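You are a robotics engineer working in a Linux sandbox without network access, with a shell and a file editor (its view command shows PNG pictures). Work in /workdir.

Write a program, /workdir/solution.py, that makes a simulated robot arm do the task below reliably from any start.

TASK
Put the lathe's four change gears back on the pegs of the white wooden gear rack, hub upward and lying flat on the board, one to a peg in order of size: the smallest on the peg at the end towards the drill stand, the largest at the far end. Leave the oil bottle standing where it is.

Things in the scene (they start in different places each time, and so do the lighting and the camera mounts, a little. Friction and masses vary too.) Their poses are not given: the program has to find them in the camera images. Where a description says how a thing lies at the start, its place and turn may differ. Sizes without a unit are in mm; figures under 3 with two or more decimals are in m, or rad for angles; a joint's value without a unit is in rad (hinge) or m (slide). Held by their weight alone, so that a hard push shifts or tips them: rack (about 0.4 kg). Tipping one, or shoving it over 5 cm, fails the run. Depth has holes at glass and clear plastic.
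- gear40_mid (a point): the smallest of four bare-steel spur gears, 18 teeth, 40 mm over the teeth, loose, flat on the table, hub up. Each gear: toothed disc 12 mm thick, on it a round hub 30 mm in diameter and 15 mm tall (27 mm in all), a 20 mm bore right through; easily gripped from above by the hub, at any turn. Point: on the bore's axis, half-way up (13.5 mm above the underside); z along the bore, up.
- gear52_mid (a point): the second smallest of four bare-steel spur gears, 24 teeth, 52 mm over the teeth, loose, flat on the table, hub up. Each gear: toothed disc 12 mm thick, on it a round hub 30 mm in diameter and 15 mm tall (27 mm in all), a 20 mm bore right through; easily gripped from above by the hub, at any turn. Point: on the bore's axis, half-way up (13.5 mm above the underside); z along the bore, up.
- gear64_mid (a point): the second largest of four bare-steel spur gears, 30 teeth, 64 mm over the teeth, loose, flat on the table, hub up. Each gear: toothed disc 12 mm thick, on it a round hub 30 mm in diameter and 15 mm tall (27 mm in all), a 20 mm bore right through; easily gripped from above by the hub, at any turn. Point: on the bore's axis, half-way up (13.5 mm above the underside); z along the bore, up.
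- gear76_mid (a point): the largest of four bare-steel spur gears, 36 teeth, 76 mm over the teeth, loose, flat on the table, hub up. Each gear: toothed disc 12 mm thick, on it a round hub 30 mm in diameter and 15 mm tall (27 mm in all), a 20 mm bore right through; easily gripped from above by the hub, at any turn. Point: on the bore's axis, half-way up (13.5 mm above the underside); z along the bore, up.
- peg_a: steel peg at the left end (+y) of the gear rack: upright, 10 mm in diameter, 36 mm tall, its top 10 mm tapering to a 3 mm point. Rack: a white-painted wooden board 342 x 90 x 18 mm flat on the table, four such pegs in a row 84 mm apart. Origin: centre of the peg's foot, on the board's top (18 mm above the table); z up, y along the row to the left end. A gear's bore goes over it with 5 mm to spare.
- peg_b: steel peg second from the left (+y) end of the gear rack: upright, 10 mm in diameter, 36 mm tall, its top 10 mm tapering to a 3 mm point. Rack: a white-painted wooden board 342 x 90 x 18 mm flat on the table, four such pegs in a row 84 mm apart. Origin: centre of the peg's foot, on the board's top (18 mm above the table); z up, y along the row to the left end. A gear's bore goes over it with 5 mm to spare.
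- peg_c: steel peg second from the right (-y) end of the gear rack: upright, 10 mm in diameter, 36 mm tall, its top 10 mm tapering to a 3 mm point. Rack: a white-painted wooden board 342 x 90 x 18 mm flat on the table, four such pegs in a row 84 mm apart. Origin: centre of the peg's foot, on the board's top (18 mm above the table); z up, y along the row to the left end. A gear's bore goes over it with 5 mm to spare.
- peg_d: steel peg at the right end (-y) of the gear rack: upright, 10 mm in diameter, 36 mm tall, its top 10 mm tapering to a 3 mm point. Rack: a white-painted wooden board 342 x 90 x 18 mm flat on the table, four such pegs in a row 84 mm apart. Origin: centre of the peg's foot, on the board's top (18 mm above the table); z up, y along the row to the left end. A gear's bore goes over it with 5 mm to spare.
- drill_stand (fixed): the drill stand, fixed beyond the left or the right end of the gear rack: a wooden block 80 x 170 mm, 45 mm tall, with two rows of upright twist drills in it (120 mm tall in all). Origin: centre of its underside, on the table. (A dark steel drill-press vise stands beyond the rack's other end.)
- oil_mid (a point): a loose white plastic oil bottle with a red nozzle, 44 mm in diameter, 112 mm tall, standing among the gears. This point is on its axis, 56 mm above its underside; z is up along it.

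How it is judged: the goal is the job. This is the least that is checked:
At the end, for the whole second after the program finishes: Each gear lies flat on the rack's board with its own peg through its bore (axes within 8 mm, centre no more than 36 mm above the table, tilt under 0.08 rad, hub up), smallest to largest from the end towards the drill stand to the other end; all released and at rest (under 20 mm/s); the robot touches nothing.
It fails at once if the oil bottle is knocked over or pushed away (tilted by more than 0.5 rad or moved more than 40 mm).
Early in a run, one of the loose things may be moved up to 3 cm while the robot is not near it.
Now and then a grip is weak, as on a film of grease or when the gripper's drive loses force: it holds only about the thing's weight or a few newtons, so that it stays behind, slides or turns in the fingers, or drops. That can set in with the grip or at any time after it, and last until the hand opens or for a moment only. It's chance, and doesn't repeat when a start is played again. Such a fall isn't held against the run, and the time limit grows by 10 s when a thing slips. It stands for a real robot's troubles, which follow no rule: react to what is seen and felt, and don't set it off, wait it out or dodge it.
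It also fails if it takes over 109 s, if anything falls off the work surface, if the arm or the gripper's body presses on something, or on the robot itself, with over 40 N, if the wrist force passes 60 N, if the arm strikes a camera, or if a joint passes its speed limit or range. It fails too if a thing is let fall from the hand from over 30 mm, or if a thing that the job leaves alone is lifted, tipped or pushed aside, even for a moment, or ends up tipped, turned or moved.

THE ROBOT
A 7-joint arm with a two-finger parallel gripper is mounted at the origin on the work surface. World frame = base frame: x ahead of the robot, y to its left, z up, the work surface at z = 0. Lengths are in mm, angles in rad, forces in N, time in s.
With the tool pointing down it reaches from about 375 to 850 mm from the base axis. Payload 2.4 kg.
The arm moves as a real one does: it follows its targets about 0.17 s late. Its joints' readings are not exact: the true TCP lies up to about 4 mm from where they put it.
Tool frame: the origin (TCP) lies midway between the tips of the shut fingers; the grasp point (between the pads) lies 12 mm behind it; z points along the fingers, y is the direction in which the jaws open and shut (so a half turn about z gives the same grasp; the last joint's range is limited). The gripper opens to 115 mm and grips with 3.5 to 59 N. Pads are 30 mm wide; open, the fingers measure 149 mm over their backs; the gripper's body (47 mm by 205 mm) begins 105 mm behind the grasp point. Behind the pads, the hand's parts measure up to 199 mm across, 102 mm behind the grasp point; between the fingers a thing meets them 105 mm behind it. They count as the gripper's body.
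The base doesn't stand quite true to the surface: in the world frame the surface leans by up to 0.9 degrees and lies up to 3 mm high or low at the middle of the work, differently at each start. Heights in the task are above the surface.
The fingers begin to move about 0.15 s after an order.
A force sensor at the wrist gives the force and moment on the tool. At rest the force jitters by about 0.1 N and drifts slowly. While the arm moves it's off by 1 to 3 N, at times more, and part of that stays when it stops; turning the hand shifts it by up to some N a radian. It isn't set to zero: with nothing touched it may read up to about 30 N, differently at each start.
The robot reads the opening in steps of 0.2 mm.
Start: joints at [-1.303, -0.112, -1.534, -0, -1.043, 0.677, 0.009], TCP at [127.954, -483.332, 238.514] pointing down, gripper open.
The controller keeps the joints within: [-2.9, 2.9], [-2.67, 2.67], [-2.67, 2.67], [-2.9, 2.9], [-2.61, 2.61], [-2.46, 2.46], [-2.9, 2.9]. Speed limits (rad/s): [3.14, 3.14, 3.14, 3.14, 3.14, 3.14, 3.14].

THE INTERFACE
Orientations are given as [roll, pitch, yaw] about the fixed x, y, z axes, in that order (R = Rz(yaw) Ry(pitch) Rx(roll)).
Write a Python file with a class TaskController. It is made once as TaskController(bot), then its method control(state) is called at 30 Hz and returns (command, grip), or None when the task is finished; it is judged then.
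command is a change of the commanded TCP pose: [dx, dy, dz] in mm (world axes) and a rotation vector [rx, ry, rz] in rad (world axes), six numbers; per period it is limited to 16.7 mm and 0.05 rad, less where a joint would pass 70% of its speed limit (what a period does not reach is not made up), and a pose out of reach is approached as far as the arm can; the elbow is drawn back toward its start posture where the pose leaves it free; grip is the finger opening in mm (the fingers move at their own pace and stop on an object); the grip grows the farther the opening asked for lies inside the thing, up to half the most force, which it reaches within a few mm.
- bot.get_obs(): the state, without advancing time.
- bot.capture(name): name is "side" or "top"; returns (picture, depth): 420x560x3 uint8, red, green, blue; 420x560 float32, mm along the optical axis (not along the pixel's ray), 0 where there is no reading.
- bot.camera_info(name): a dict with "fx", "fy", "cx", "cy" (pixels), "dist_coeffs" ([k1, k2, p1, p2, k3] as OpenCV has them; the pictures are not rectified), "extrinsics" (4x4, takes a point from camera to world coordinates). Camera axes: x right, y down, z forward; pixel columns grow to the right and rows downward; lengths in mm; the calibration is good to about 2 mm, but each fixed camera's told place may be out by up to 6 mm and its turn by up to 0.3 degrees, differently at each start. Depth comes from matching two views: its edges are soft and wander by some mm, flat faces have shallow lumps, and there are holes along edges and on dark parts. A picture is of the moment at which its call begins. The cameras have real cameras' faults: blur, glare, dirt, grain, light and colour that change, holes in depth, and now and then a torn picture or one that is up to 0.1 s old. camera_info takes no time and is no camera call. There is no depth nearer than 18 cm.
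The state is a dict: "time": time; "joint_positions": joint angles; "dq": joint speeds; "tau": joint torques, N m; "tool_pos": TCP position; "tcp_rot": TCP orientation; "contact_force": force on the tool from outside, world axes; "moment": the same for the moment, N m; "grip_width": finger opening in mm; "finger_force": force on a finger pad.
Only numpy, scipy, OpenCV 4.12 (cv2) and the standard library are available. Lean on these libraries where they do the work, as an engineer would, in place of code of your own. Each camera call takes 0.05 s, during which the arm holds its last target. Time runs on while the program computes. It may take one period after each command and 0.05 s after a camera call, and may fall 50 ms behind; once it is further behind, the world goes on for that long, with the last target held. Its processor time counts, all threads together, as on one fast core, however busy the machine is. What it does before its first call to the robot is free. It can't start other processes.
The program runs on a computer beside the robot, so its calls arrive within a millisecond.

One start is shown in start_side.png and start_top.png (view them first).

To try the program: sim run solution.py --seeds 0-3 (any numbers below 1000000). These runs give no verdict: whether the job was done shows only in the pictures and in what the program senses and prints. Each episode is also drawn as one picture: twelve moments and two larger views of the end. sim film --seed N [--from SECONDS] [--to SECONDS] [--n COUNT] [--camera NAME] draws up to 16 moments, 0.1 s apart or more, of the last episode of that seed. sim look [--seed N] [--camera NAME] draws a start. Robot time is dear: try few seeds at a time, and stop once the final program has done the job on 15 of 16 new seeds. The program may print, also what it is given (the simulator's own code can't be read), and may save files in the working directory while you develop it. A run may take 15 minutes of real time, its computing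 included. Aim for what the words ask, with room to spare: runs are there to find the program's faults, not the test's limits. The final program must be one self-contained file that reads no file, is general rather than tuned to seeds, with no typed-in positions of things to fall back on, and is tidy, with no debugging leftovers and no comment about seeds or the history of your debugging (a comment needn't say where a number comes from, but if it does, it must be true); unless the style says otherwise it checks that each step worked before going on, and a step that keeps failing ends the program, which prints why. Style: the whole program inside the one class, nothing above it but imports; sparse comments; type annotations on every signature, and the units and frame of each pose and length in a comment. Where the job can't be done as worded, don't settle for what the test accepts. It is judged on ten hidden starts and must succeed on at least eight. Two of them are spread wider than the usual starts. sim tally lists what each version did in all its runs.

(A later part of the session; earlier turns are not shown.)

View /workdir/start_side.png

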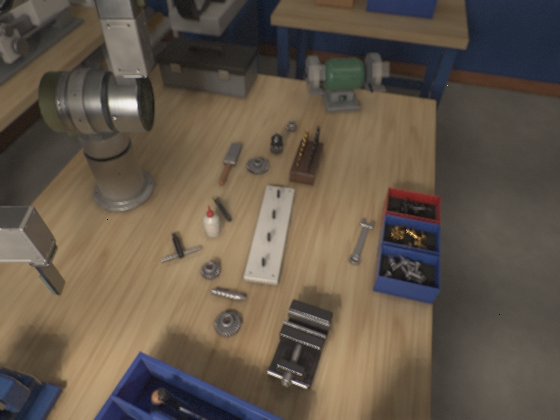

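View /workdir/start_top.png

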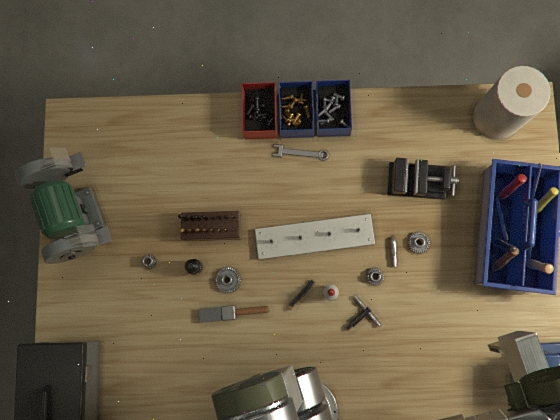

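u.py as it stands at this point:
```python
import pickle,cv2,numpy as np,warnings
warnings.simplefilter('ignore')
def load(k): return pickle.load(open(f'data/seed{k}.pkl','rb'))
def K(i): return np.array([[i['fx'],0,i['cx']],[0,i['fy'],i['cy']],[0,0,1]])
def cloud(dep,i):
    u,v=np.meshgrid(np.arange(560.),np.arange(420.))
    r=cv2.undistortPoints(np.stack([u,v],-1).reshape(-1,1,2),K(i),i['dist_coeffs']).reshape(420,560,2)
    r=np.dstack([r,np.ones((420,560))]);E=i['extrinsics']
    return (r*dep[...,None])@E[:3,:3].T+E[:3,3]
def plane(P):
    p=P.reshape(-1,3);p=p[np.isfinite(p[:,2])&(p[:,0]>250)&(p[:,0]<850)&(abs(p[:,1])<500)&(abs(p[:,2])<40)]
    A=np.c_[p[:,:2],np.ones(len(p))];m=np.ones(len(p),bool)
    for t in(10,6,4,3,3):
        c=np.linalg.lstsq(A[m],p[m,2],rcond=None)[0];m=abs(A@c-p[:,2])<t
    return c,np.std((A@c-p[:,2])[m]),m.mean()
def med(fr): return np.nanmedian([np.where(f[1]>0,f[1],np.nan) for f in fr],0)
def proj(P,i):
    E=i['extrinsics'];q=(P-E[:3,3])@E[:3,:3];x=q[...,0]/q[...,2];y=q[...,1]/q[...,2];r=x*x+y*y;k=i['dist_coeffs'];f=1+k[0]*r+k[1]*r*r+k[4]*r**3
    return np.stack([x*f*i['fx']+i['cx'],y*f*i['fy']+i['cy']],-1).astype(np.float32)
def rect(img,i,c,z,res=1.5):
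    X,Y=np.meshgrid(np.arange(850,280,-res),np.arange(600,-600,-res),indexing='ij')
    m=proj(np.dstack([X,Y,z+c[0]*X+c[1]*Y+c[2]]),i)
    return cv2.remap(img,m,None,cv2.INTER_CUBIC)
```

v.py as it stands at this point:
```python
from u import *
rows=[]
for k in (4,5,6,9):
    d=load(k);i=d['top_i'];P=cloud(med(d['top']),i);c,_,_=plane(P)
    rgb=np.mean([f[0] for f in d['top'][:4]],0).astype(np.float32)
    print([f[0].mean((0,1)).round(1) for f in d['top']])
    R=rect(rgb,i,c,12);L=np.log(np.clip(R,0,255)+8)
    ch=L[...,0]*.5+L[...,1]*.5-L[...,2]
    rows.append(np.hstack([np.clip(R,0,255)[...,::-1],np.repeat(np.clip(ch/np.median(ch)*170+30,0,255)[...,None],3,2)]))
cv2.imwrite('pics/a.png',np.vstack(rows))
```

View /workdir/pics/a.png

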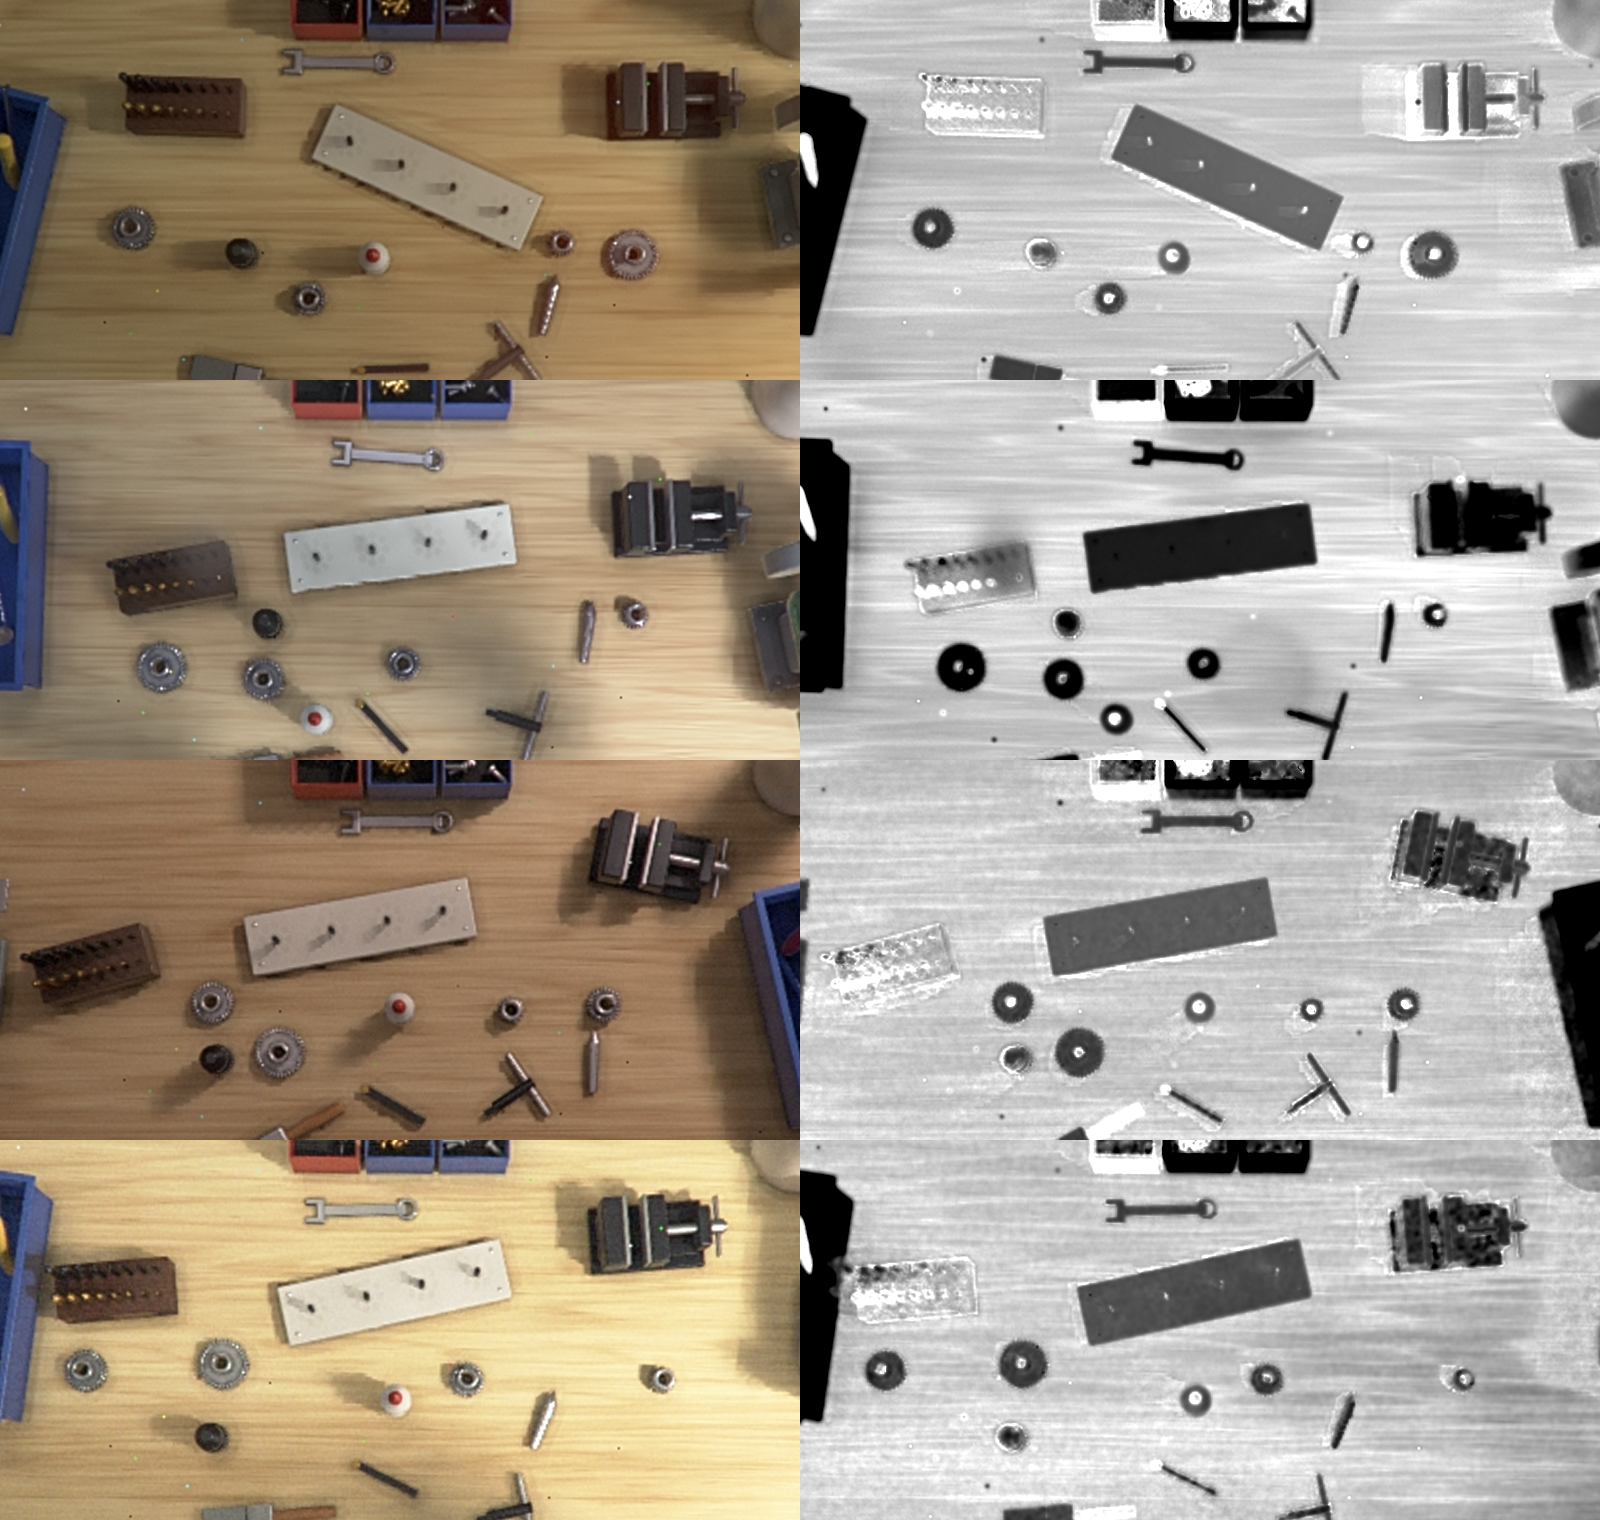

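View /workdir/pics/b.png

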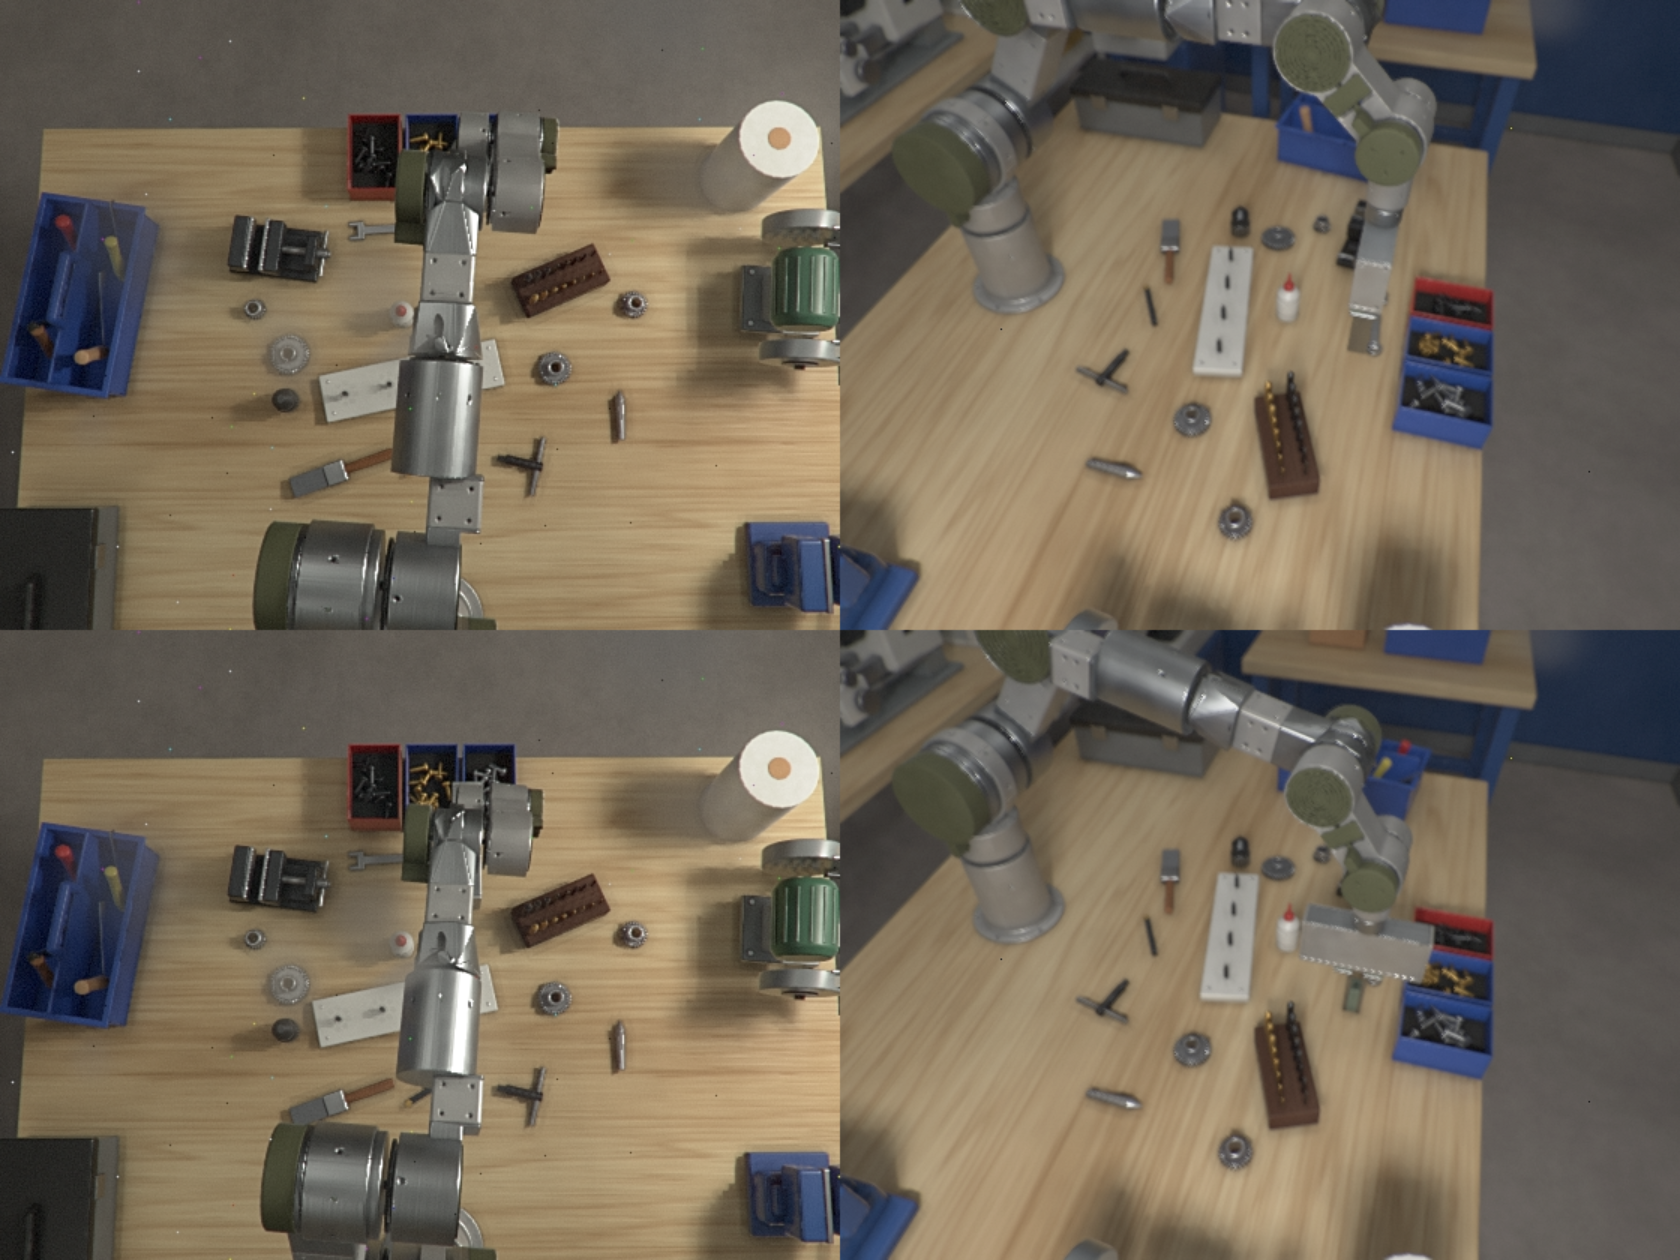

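```bash
cd /workdir; cat > head.py <<'E'
from collections.abc import Generator
from typing import Any

import cv2
import numpy as np
from scipy import ndimage, optimize, sparse
from scipy.sparse import csgraph


class TaskController:
    """Puts the four change gears on the rack's pegs, the smallest towards the drill stand.

    Units: mm, rad, N, s. Frames:
      world: the robot's base frame, as its joint readings give it.
      map:   x, y as the top camera gives them. The small map-to-world shift is learnt by
             looking at gears that the hand has centred and let go.
    A "height" is measured from the table top, in either frame.
    """

    Steps = Generator[tuple[np.ndarray, float], None, Any]

    DT = 1 / 30  # s
    # Sizes of the things, mm, each in its own frame.
    GEAR_RADII = (20.0, 26.0, 32.0, 38.0)
    TOOTH_INSET = 1.5  # the blurred outline runs this far inside the tips of the teeth
    DISC_TOP, HUB_TOP, HUB_WIDTH = 12.0, 27.0, 30.0
    BOARD_SIZE, BOARD_TOP, PEG_TOP, PEG_PITCH = (342.0, 90.0), 18.0, 54.0, 84.0
    STAND_SIZE, STAND_TOP = (170.0, 80.0), 120.0
    BOTTLE_TOP = 112.0
    # The map's grid: first cell (x, y) and cell size in mm, map frame; rows run along x.
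    GRID_ORIGIN, CELL, GRID_SHAPE = np.array([200.0, -700.0]), 2.0, (350, 700)
    WORK_MIDDLE = np.array([550.0, 0.0])  # mm, world; the table is about at z = 0 here

E
cat > vis.py <<'E'
    # ---- Seeing ----

    def capture(self, name: str, count: int) -> tuple[np.ndarray, np.ndarray]:
        """Denoised picture, and its points (n x 3, mm, world as that camera is told it)."""
        pictures, depths = zip(*(self.bot.capture(name) for _ in range(count)))
        stack = np.array(pictures)
        trimmed = stack.sum(0, dtype=np.float32) - stack.max(0) - stack.min(0)
        readings = np.count_nonzero(depths, axis=0)
        valid = readings > count // 2
        depth = np.sum(depths, axis=0)[valid] / readings[valid]
        eye = self.cameras[name]["extrinsics"][:3, 3]
        return trimmed / (count - 2), eye + self.rays[name][valid] * depth[:, None]

    @staticmethod
    def pixel_rays(info: dict) -> np.ndarray:
        """Each pixel's ray in world axes, per mm of depth."""
        matrix = np.array([[info["fx"], 0, info["cx"]], [0, info["fy"], info["cy"]], [0, 0, 1]])
        pixels = np.dstack(np.meshgrid(np.arange(560.0), np.arange(420.0)))
        flat = cv2.undistortPoints(pixels.reshape(-1, 1, 2), matrix, info["dist_coeffs"])
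        rays = cv2.convertPointsToHomogeneous(flat).reshape(420, 560, 3)
        return rays @ info["extrinsics"][:3, :3].T

    def fit_table(self, points: np.ndarray) -> np.ndarray:
        """The table's slopes in x and y and its z (mm) at WORK_MIDDLE, in the points' frame."""
        local = points[::7] - np.append(self.WORK_MIDDLE, 0)
        local = local[np.all(np.abs(local) < (300, 550, 35), axis=1)]
        design = np.column_stack([local[:, :2], np.ones(len(local))])
        inliers = np.ones(len(local), bool)
        for tolerance in (10, 7, 5, 5, 5):  # mm
            plane = np.linalg.lstsq(design[inliers], local[inliers, 2], rcond=None)[0]
            inliers = np.abs(design @ plane - local[:, 2]) < tolerance
        return plane

    def sample(self, image: np.ndarray, xy: np.ndarray, height: float | np.ndarray) -> np.ndarray:
        """A top camera image's values at the points xy (m x n x 2, mm, map) and height (mm)."""
        info = self.cameras["top"]
        pose = info["extrinsics"]
        z = height + (xy - self.WORK_MIDDLE) @ self.map_slope
        local = (np.dstack([xy, z]) - pose[:3, 3]) @ pose[:3, :3]
        flat = local[..., :2] / local[..., 2:]
        flat *= 1 + info["dist_coeffs"][0] * (flat[..., :1] ** 2 + flat[..., 1:] ** 2)
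        pixels = flat * (info["fx"], info["fy"]) + (info["cx"], info["cy"])
        return cv2.remap(image, pixels.astype(np.float32), None, cv2.INTER_CUBIC,
                         borderMode=cv2.BORDER_REPLICATE)

    def lookup(self, grid: np.ndarray, xy: np.ndarray) -> np.ndarray:
        """A map grid's values at xy (... x 2, mm, map)."""
        cells = np.rint((xy - self.GRID_ORIGIN) / self.CELL).astype(int)
        cells = np.clip(cells, 0, np.array(self.GRID_SHAPE) - 1)
        return grid[cells[..., 0], cells[..., 1]]

    @staticmethod
    def unit(angle: float | np.ndarray) -> np.ndarray:
        return np.stack([np.cos(angle), np.sin(angle)], axis=-1)

    def axes(self, angle: float) -> np.ndarray:
        return self.unit(np.array([angle, angle + np.pi / 2]))

    def box_distance(self, xy: np.ndarray, pose: np.ndarray, size: tuple[float, float]) -> np.ndarray:
        """Distance (mm, negative inside) from xy to a rectangle at pose (x, y, turn; map)."""
        beyond = np.abs((xy - pose[:2]) @ self.axes(pose[2]).T) - np.array(size) / 2
        along, across = beyond[..., 0], beyond[..., 1]
        return np.where((along > 0) & (across > 0), np.hypot(along, across), np.maximum(along, across))

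    def match_box(self, mask: np.ndarray, size: tuple[float, float]) -> tuple[np.ndarray, float]:
        """Pose (x, y in mm, turn; map) of the rectangle that best fits the mask, and the fit."""
        coarse = cv2.blur(mask.astype(np.float32), (3, 3))[::3, ::3]
        reach = int(size[0] / (6 * self.CELL)) + 4
        patch = np.dstack(np.mgrid[-reach:reach + 1, -reach:reach + 1]) * 3 * self.CELL
        best, best_fit = np.zeros(3), -np.inf
        for angle in np.linspace(0, np.pi, 48, endpoint=False):
            distance = self.box_distance(patch, np.array([0, 0, angle]), size)
            kernel = (1.5 * (distance < 0) - 0.5 * (distance < 12)) / np.sum(distance < 0)
            _, fit, _, (col, row) = cv2.minMaxLoc(cv2.filter2D(coarse, -1, kernel, borderType=cv2.BORDER_CONSTANT))
            if fit > best_fit:
                best, best_fit = np.append(self.grid[3 * row, 3 * col], angle), fit
        return best, best_fit

    @staticmethod
    def strongest_rise(rise: np.ndarray, offsets: np.ndarray) -> np.ndarray:
        """Where each row of rise peaks, interpolated between the offsets (mm)."""
        peak = np.argmax(rise, axis=1)
        weight = np.maximum(rise - 0.5 * rise.max(axis=1, keepdims=True), 1e-9)
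        weight *= np.abs(offsets - offsets[peak, None]) < 4
        return weight @ offsets / weight.sum(axis=1)

    def refine_rack(self, yellow: np.ndarray, pose: np.ndarray) -> tuple[np.ndarray, float]:
        """Fits pose (x, y in mm, turn; map) to the board's outline; also the share that agrees."""
        half = np.array(self.BOARD_SIZE) / 2
        sides = [(np.column_stack([np.linspace(-160, 160, 40), np.full(40, s * half[1])]), (0, s)) for s in (-1, 1)]
        sides += [(np.column_stack([np.full(14, s * half[0]), np.linspace(-36, 36, 14)]), (s, 0)) for s in (-1, 1)]
        outline = np.vstack([points for points, _ in sides])  # mm, rack frame
        normals = np.vstack([np.tile(normal, (len(points), 1)) for points, normal in sides])
        lever = outline[:, 0] * normals[:, 1] - outline[:, 1] * normals[:, 0]
        design = np.column_stack([normals, lever])
        for reach in (16, 8, 6):  # mm
            offsets = np.arange(-reach, reach + 0.1, 0.5)
            axes = self.axes(pose[2])
            points, outward = pose[:2] + outline @ axes, normals @ axes
            # Where the camera sees a side face, the outline is that face's lower edge.
            facing = np.sum((self.cameras["top"]["extrinsics"][:2, 3] - points) * outward, axis=1) > 0
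            profile = self.sample(yellow, points[:, None] + offsets[:, None] * outward[:, None],
                                  np.where(facing, self.SIDE_FOOT, self.BOARD_TOP)[:, None])
            edge = self.strongest_rise(ndimage.gaussian_filter1d(profile, 2, order=1), offsets)
            step = self.robust_solve(design, edge)
            pose = pose + np.append(step[:2] @ axes, step[2])
        return pose, float(np.mean(np.abs(design @ step - edge) < 2.5))

    @staticmethod
    def robust_solve(design: np.ndarray, values: np.ndarray) -> np.ndarray:
        def residual(x: np.ndarray) -> np.ndarray:
            return design @ x - values

        start = np.linalg.lstsq(design, values, rcond=None)[0]
        return optimize.least_squares(residual, start, loss="cauchy", x_scale="jac", ftol=1e-4).x

    def rim_contrast(self, yellow_rise: np.ndarray, light_rise: np.ndarray, on_board: np.ndarray) -> np.ndarray:
        """Steel is greyer than the table and darker than the board. Rises are per mm outward."""
        return np.where(on_board, light_rise, yellow_rise)

    def refine_gear(self, images: np.ndarray, xy: np.ndarray, base: float, radius: float) -> tuple[np.ndarray, float, float]:
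        """Centre (mm, map), radius (mm) and roundness of the gear near xy, lying at height base."""
        outward = self.unit(np.linspace(0, 2 * np.pi, 48, endpoint=False))
        design = np.column_stack([outward, np.ones(len(outward))])
        radius -= self.TOOTH_INSET
        for reach in (6, 5):  # mm
            offsets = np.arange(-reach, reach + 0.1, 0.5)
            rays = xy + (radius + offsets[:, None]) * outward[:, None]
            rise = ndimage.gaussian_filter1d(self.sample(images, rays, base + self.RIM_HEIGHT), 2, axis=1, order=1)
            on_board = self.box_distance(xy + radius * outward, self.rack, self.BOARD_SIZE) < 0
            rise = np.where(on_board[:, None], rise[..., 1], rise[..., 0])
            edge = self.strongest_rise(rise, offsets)
            step = self.robust_solve(design, edge)
            xy, radius = xy + step[:2], radius + step[2]
        return xy, radius + self.TOOTH_INSET, float(np.mean(np.abs(design @ step - edge) < 2))

    def find_gears(self, images: np.ndarray) -> dict[int, np.ndarray]:
        """Gears by rank of size: (x, y, height of the underside) in mm, map."""
        flat = cv2.GaussianBlur(self.sample(images, self.grid, self.RIM_HEIGHT), (0, 0), 0.7)
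        # Steel is greyer than the table and darker than the board.
        on_board = self.box_distance(self.grid, self.rack, self.BOARD_SIZE) < 0
        rise_x, rise_y = (np.where(on_board, rise[..., 1], rise[..., 0]) for rise in np.gradient(flat, axis=(0, 1)))
        strength = np.hypot(rise_x, rise_y) + 0.04
        patch = np.dstack(np.mgrid[-22:23, -22:23]) * self.CELL
        distance = np.maximum(np.linalg.norm(patch, axis=2), 1)
        votes = []
        for radius in self.GEAR_RADII:
            ring = np.exp(-0.5 * ((distance - radius + self.TOOTH_INSET) / 1.2) ** 2)
            ring /= ring.sum() * distance
            votes.append(cv2.filter2D(rise_x / strength, -1, ring * patch[..., 0])
                         + cv2.filter2D(rise_y / strength, -1, ring * patch[..., 1]))
        bases = self.BOARD_TOP * on_board
        standing = cv2.blur(self.heights, (13, 13)) - bases
        best = np.max(votes, axis=0)
        peaks = (best == cv2.dilate(best, np.ones((25, 25)))) & (best > 0.25) & (standing > 5) & (standing < 40)
        eye = self.cameras["top"]["extrinsics"][:3, 3]
        places, scores = [], []
        for row, col in np.argwhere(peaks)[np.argsort(-best[peaks])[:8]]:
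            base = bases[row, col]
            xy = self.grid[row, col] + (eye[:2] - self.grid[row, col]) * base / eye[2]
            radius = self.GEAR_RADII[np.argmax([vote[row, col] for vote in votes])]
            xy, radius, roundness = self.refine_gear(images, xy, base, radius)
            self.note('cand', xy, base, radius, roundness, best[row, col], standing[row, col])
            places.append(np.append(xy, base))
            scores.append(best[row, col] * roundness * np.exp(-((radius - np.array(self.GEAR_RADII)) / 4) ** 2))
        scores = np.reshape(scores, (-1, len(self.GEAR_RADII)))
        pairs = zip(*optimize.linear_sum_assignment(scores, maximize=True))
        return {int(rank): places[k] for k, rank in pairs if scores[k, rank] > 0.2}

    def survey(self) -> bool:
        """Maps the table from above; false if the rack or the drill stand was not made out."""
        picture, points = self.capture("top", 5)
        plane = self.fit_table(points)
        if self.rack is None:
            self.map_slope = plane[:2]
            self.table_slope = (plane[:2] + self.fit_table(self.capture("side", 3)[1])[:2]) / 2
        cells = np.rint((points[:, :2] - self.GRID_ORIGIN) / self.CELL).astype(int)
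        inside = np.all((cells >= 0) & (cells < self.GRID_SHAPE), axis=1)
        heights = np.full(self.GRID_SHAPE, -np.inf)
        np.maximum.at(heights, tuple(cells[inside].T),
                      points[inside, 2] - plane[2] - (points[inside, :2] - self.WORK_MIDDLE) @ plane[:2])
        nearest = ndimage.distance_transform_edt(np.isinf(heights), return_distances=False, return_indices=True)
        self.heights = cv2.medianBlur(heights[tuple(nearest)].astype(np.float32), 5)

        log = np.log(picture + 8)
        yellow = (log[..., 0] + log[..., 1]) / 2 - log[..., 2]
        yellow /= np.median(self.sample(yellow, self.grid[::5, ::5], 0))  # the table's wood is 1
        fit = 0.0
        if self.rack is not None:
            rack, fit = self.refine_rack(yellow, self.rack)
        if fit < 0.8:
            white = (self.sample(yellow, self.grid, self.BOARD_TOP) < 0.7) & (np.abs(self.heights - 25) < 16)
            rack, fit = self.refine_rack(yellow, self.match_box(white, self.BOARD_SIZE)[0])
        self.note('rack', rack, fit)
        if fit < 0.6:
            return False
        if self.stand is None:
            red = self.sample(log[..., 0] - log[..., 2], self.grid, 45)
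            stand, fit = self.match_box((red > 0.55 * np.median(red)) & (np.abs(self.heights - 48) < 14), self.STAND_SIZE)
            self.note('stand', stand, fit)
            if fit < 0.4:
                return False
            self.stand = stand
        self.rack = rack
        along = self.unit(rack[2]) * np.sign(self.unit(rack[2]) @ (rack[:2] - self.stand[:2]))
        self.pegs = rack[:2] + np.outer(np.arange(4) - 1.5, along) * self.PEG_PITCH
        self.gears = self.find_gears(np.dstack([yellow, log[..., 1]]))
        self.picture = picture  #DEV
        return True
E
cat > init0.py <<'E'
    SIDE_FOOT=0.;RIM_HEIGHT=8.
    def __init__(self,bot):
        self.bot=bot
        self.grid = self.GRID_ORIGIN + np.dstack(np.indices(self.GRID_SHAPE)) * self.CELL
        self.cameras = {name: bot.camera_info(name) for name in ("top", "side")}
        self.rays = {name: self.pixel_rays(info) for name, info in self.cameras.items()}
        self.rack=self.stand=None
    def note(self,*a): print('  ',*[x if isinstance(x,str) else np.round(x,2) for x in a])
E
cat head.py init0.py vis.py > p0.py
cat > t.py <<'E'
from u import *
import p0,time,sys
np.set_printoptions(suppress=True)
class B:
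    def __init__(s,d):s.d=d;s.k=0
    def capture(s,n): s.k+=1;return s.d[n][s.k%len(s.d[n])]
    def camera_info(s,n):return s.d[n+'_i']
rows=[]
for k in range(10):
    c=p0.TaskController(B(load(k)));t=time.process_time();print(k);r=c.survey();print(r,time.process_time()-t)
    row=[]
    for g in range(4):
        p=c.gears.get(g,np.zeros(3));G=p[:2]+np.dstack(np.mgrid[-90:90,-90:90])*.5
        im=np.clip(c.sample(c.picture,G,12),0,255).astype(np.uint8);cv2.circle(im,(90,90),int(c.GEAR_RADII[g]*2),(0,255,0));row.append(im)
    G=c.rack[:2]+(np.dstack(np.mgrid[-90:90,-330:330])[...,::-1]*.6)@c.axes(c.rack[2])
    im=np.clip(c.sample(c.picture,G,35),0,255).astype(np.uint8)
    for j in range(4): cv2.circle(im,(int(330+(j-1.5)*140),90),14,(0,255,0))
    rows.append(np.hstack(row+[im]))
cv2.imwrite('pics/a.png',np.vstack(rows)[...,::-1])
E
python3 t.py
```

View /workdir/pics/a.png

```text
0
   rack [445.75  41.54   1.77] 1.0
   stand [ 632.   -244.      1.96] 0.8
   cand [ 467.1  -231.07] 0.0 31.92 0.94 0.82 10.16
   cand [ 590.53 -388.29] 0.0 25.24 0.96 0.8 11.88
   cand [586.23 344.13] 0.0 19.61 0.9 0.75 12.9
   cand [497.92 275.94] 0.0 38.59 1.0 0.72 12.68
   cand [250.78 249.82] 0.0 20.82 0.69 0.59 15.05
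   cand [272.39 188.92] 0.0 25.96 0.69 0.55 20.71
   cand [451.99 654.59] 0.0 37.41 0.6 0.54 12.01
   cand [842.66 -33.88] 0.0 24.04 0.62 0.49 39.9
True 0.38694629400000013
1
   rack [651.62  45.05   1.97] 1.0
   stand [668.   362.     1.51] 0.73
   cand [ 484.32 -380.82] 0.0 37.56 1.0 0.83 12.46
   cand [ 442.2  -235.24] 0.0 31.15 0.98 0.82 10.82
   cand [496.48 470.93] 0.0 24.63 1.0 0.81 14.65
   cand [491.88  81.78] 0.0 18.28 1.0 0.8 8.76
   cand [804.59  46.44] 0.0 18.19 0.83 0.65 39.59
   cand [291.25 171.89] 0.0 25.16 0.58 0.6 21.83
   cand [289.42 231.5 ] 0.0 23.74 0.62 0.6 16.28
   cand [ 645.98 -614.55] 0.0 29.12 0.69 0.58 9.26
True 0.36637311000000006
2
   rack [542.13   1.53   1.22] 0.99
   stand [644.   392.     1.37] 0.78
   cand [ 503.09 -353.45] 0.0 31.18 1.0 0.79 12.41
   cand [339.2  275.91] 0.0 37.46 0.88 0.78 11.69
   cand [443.37 272.34] 0.0 24.51 0.98 0.76 10.79
   cand [ 507.65 -254.47] 0.0 17.96 0.94 0.73 8.17
   cand [265.62 206.39] 0.0 26.34 0.71 0.57 16.56
   cand [738.72 538.09] 0.0 40.58 0.65 0.56 36.73
   cand [457.42 643.87] 0.0 34.19 0.67 0.55 11.53
   cand [604.6  592.87] 0.0 19.31 0.65 0.55 23.4
True 0.35792558799999985
3
   rack [484.72   1.05   1.63] 1.0
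   stand [542.   410.     1.57] 0.79
   cand [438.8  236.86] 0.0 25.91 1.0 0.83 14.4
   cand [411.2  382.29] 0.0 19.86 0.94 0.83 11.78
   cand [ 487.88 -326.08] 0.0 31.62 0.98 0.82 12.19
   cand [ 341.93 -252.15] 0.0 37.46 0.9 0.82 15.8
   cand [ 543.83 -619.02] 0.0 18.59 0.65 0.57 25.16
   cand [306.85 271.61] 0.0 22.78 0.73 0.55 11.62
   cand [ 395.77 -625.8 ] 0.0 19.88 0.69 0.53 6.84
   cand [ 811.41 -148.2 ] 0.0 19.43 0.5 0.52 33.62
True 0.35715823700000016
4
   rack [584.12 -40.37   1.15] 0.99
   stand [686.   320.     1.51] 0.84
   cand [508.66 402.69] 0.0 31.58 1.0 0.82 11.81
   cand [ 468.63 -349.46] 0.0 37.4 0.85 0.8 7.13
   cand [403.1  136.59] 0.0 25.01 0.94 0.8 8.9
   cand [ 486.95 -243.88] 0.0 17.76 0.94 0.73 7.07
   cand [809.57  35.35] 0.0 19.85 0.73 0.57 39.94
   cand [280.46 230.31] 0.0 22.25 0.71 0.56 20.61
   cand [379.87 645.9 ] 0.0 35.35 0.54 0.55 20.29
   cand [556.05 597.24] 0.0 20.24 0.67 0.55 29.11
True 0.35616093699999984
5
   rack [599.54   0.56   1.7 ] 1.0
   stand [548.  338.    1.7] 0.57
   cand [420.1  360.22] 0.0 38.01 1.0 0.88 10.28
   cand [402.17 206.16] 0.0 31.74 1.0 0.87 8.25
   cand [425.86  -3.71] 0.0 24.56 0.96 0.87 12.18
   cand [ 498.97 -354.23] 0.0 19.53 1.0 0.85 13.89
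   cand [808.   -38.86] 0.0 17.67 0.75 0.63 35.31
   cand [267.99 203.04] 0.0 23.38 0.67 0.63 19.07
   cand [256.86 260.96] 0.0 26.52 0.67 0.61 15.8
   cand [808.24 -77.71] 0.0 17.5 0.71 0.6 37.54
True 0.35748472799999975
6
   rack [601.42  60.7    1.75] 1.0
   stand [542.   458.     1.77] 0.78
   cand [487.68 284.34] 0.0 32.31 0.98 0.84 11.01
   cand [412.45 182.83] 0.0 38.43 1.0 0.82 13.23
   cand [ 484.67 -307.22] 0.0 25.71 0.94 0.81 11.73
   cand [ 476.7  -168.11] 0.0 18.71 0.94 0.79 12.43
   cand [ 632.43 -586.23] 0.0 35.91 0.67 0.6 36.97
   cand [ 335.37 -641.87] 0.0 20.79 0.58 0.59 7.24
   cand [240.   247.06] 0.0 22.37 0.71 0.56 14.11
   cand [819.14 -30.48] 0.0 27.73 0.69 0.54 36.61
True 0.36370542100000014
7
   rack [643.29   9.99   1.54] 0.66
   stand [656.   338.     1.77] 0.81
   cand [ 424.63 -143.11] 0.0 37.34 0.94 0.79 11.29
   cand [ 623.22 -321.13] 0.0 31.27 0.98 0.78 12.86
   cand [349.34 333.11] 0.0 24.25 1.0 0.77 13.83
   cand [534.79 179.18] 0.0 18.0 0.9 0.75 9.67
   cand [811.56 -39.44] 0.0 17.39 0.79 0.55 39.81
   cand [ 358.2  -568.28] 0.0 24.36 0.54 0.55 28.3
   cand [256.73 284.36] 0.0 21.02 0.58 0.54 15.42
   cand [ 539.88 -550.49] 0.0 19.61 0.6 0.52 23.32
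True 0.36228938
8
   rack [668.71  34.45   1.45] 0.89
   stand [ 596.   -406.      1.11] 0.75
   cand [428.5  229.86] 0.0 26.11 0.96 0.84 13.28
   cand [ 413.77 -116.87] 0.0 38.29 1.0 0.84 14.94
   cand [516.77 304.16] 0.0 19.79 1.0 0.83 8.21
   cand [ 531.36 -254.27] 0.0 32.32 1.0 0.83 15.8
   cand [352.88 639.57] 0.0 34.38 0.65 0.58 11.45
   cand [297.86 269.41] 0.0 24.12 0.5 0.57 14.45
   cand [769.3   81.41] 0.0 20.5 0.75 0.56 6.25
   cand [307.53 209.15] 0.0 25.99 0.6 0.55 16.94
True 0.3649202389999999
9
   rack [622.64   9.44   1.79] 1.0
   stand [620.   428.     1.64] 0.78
   cand [504.96 474.45] 0.0 31.21 0.98 0.82 13.77
   cand [515.33 267.11] 0.0 37.14 0.94 0.81 8.97
   cand [491.95 -99.78] 0.0 25.06 0.94 0.8 9.33
   cand [ 491.37 -396.41] 0.0 17.87 0.9 0.69 13.09
   cand [285.12 213.73] 0.0 24.3 0.6 0.59 21.05
   cand [ 816.19 -144.08] 0.0 17.57 0.65 0.59 36.68
   cand [475.22 622.12] 0.0 24.73 0.73 0.58 14.34
   cand [278.21 275.32] 0.0 22.85 0.75 0.57 9.89
True 0.35086524699999977
```

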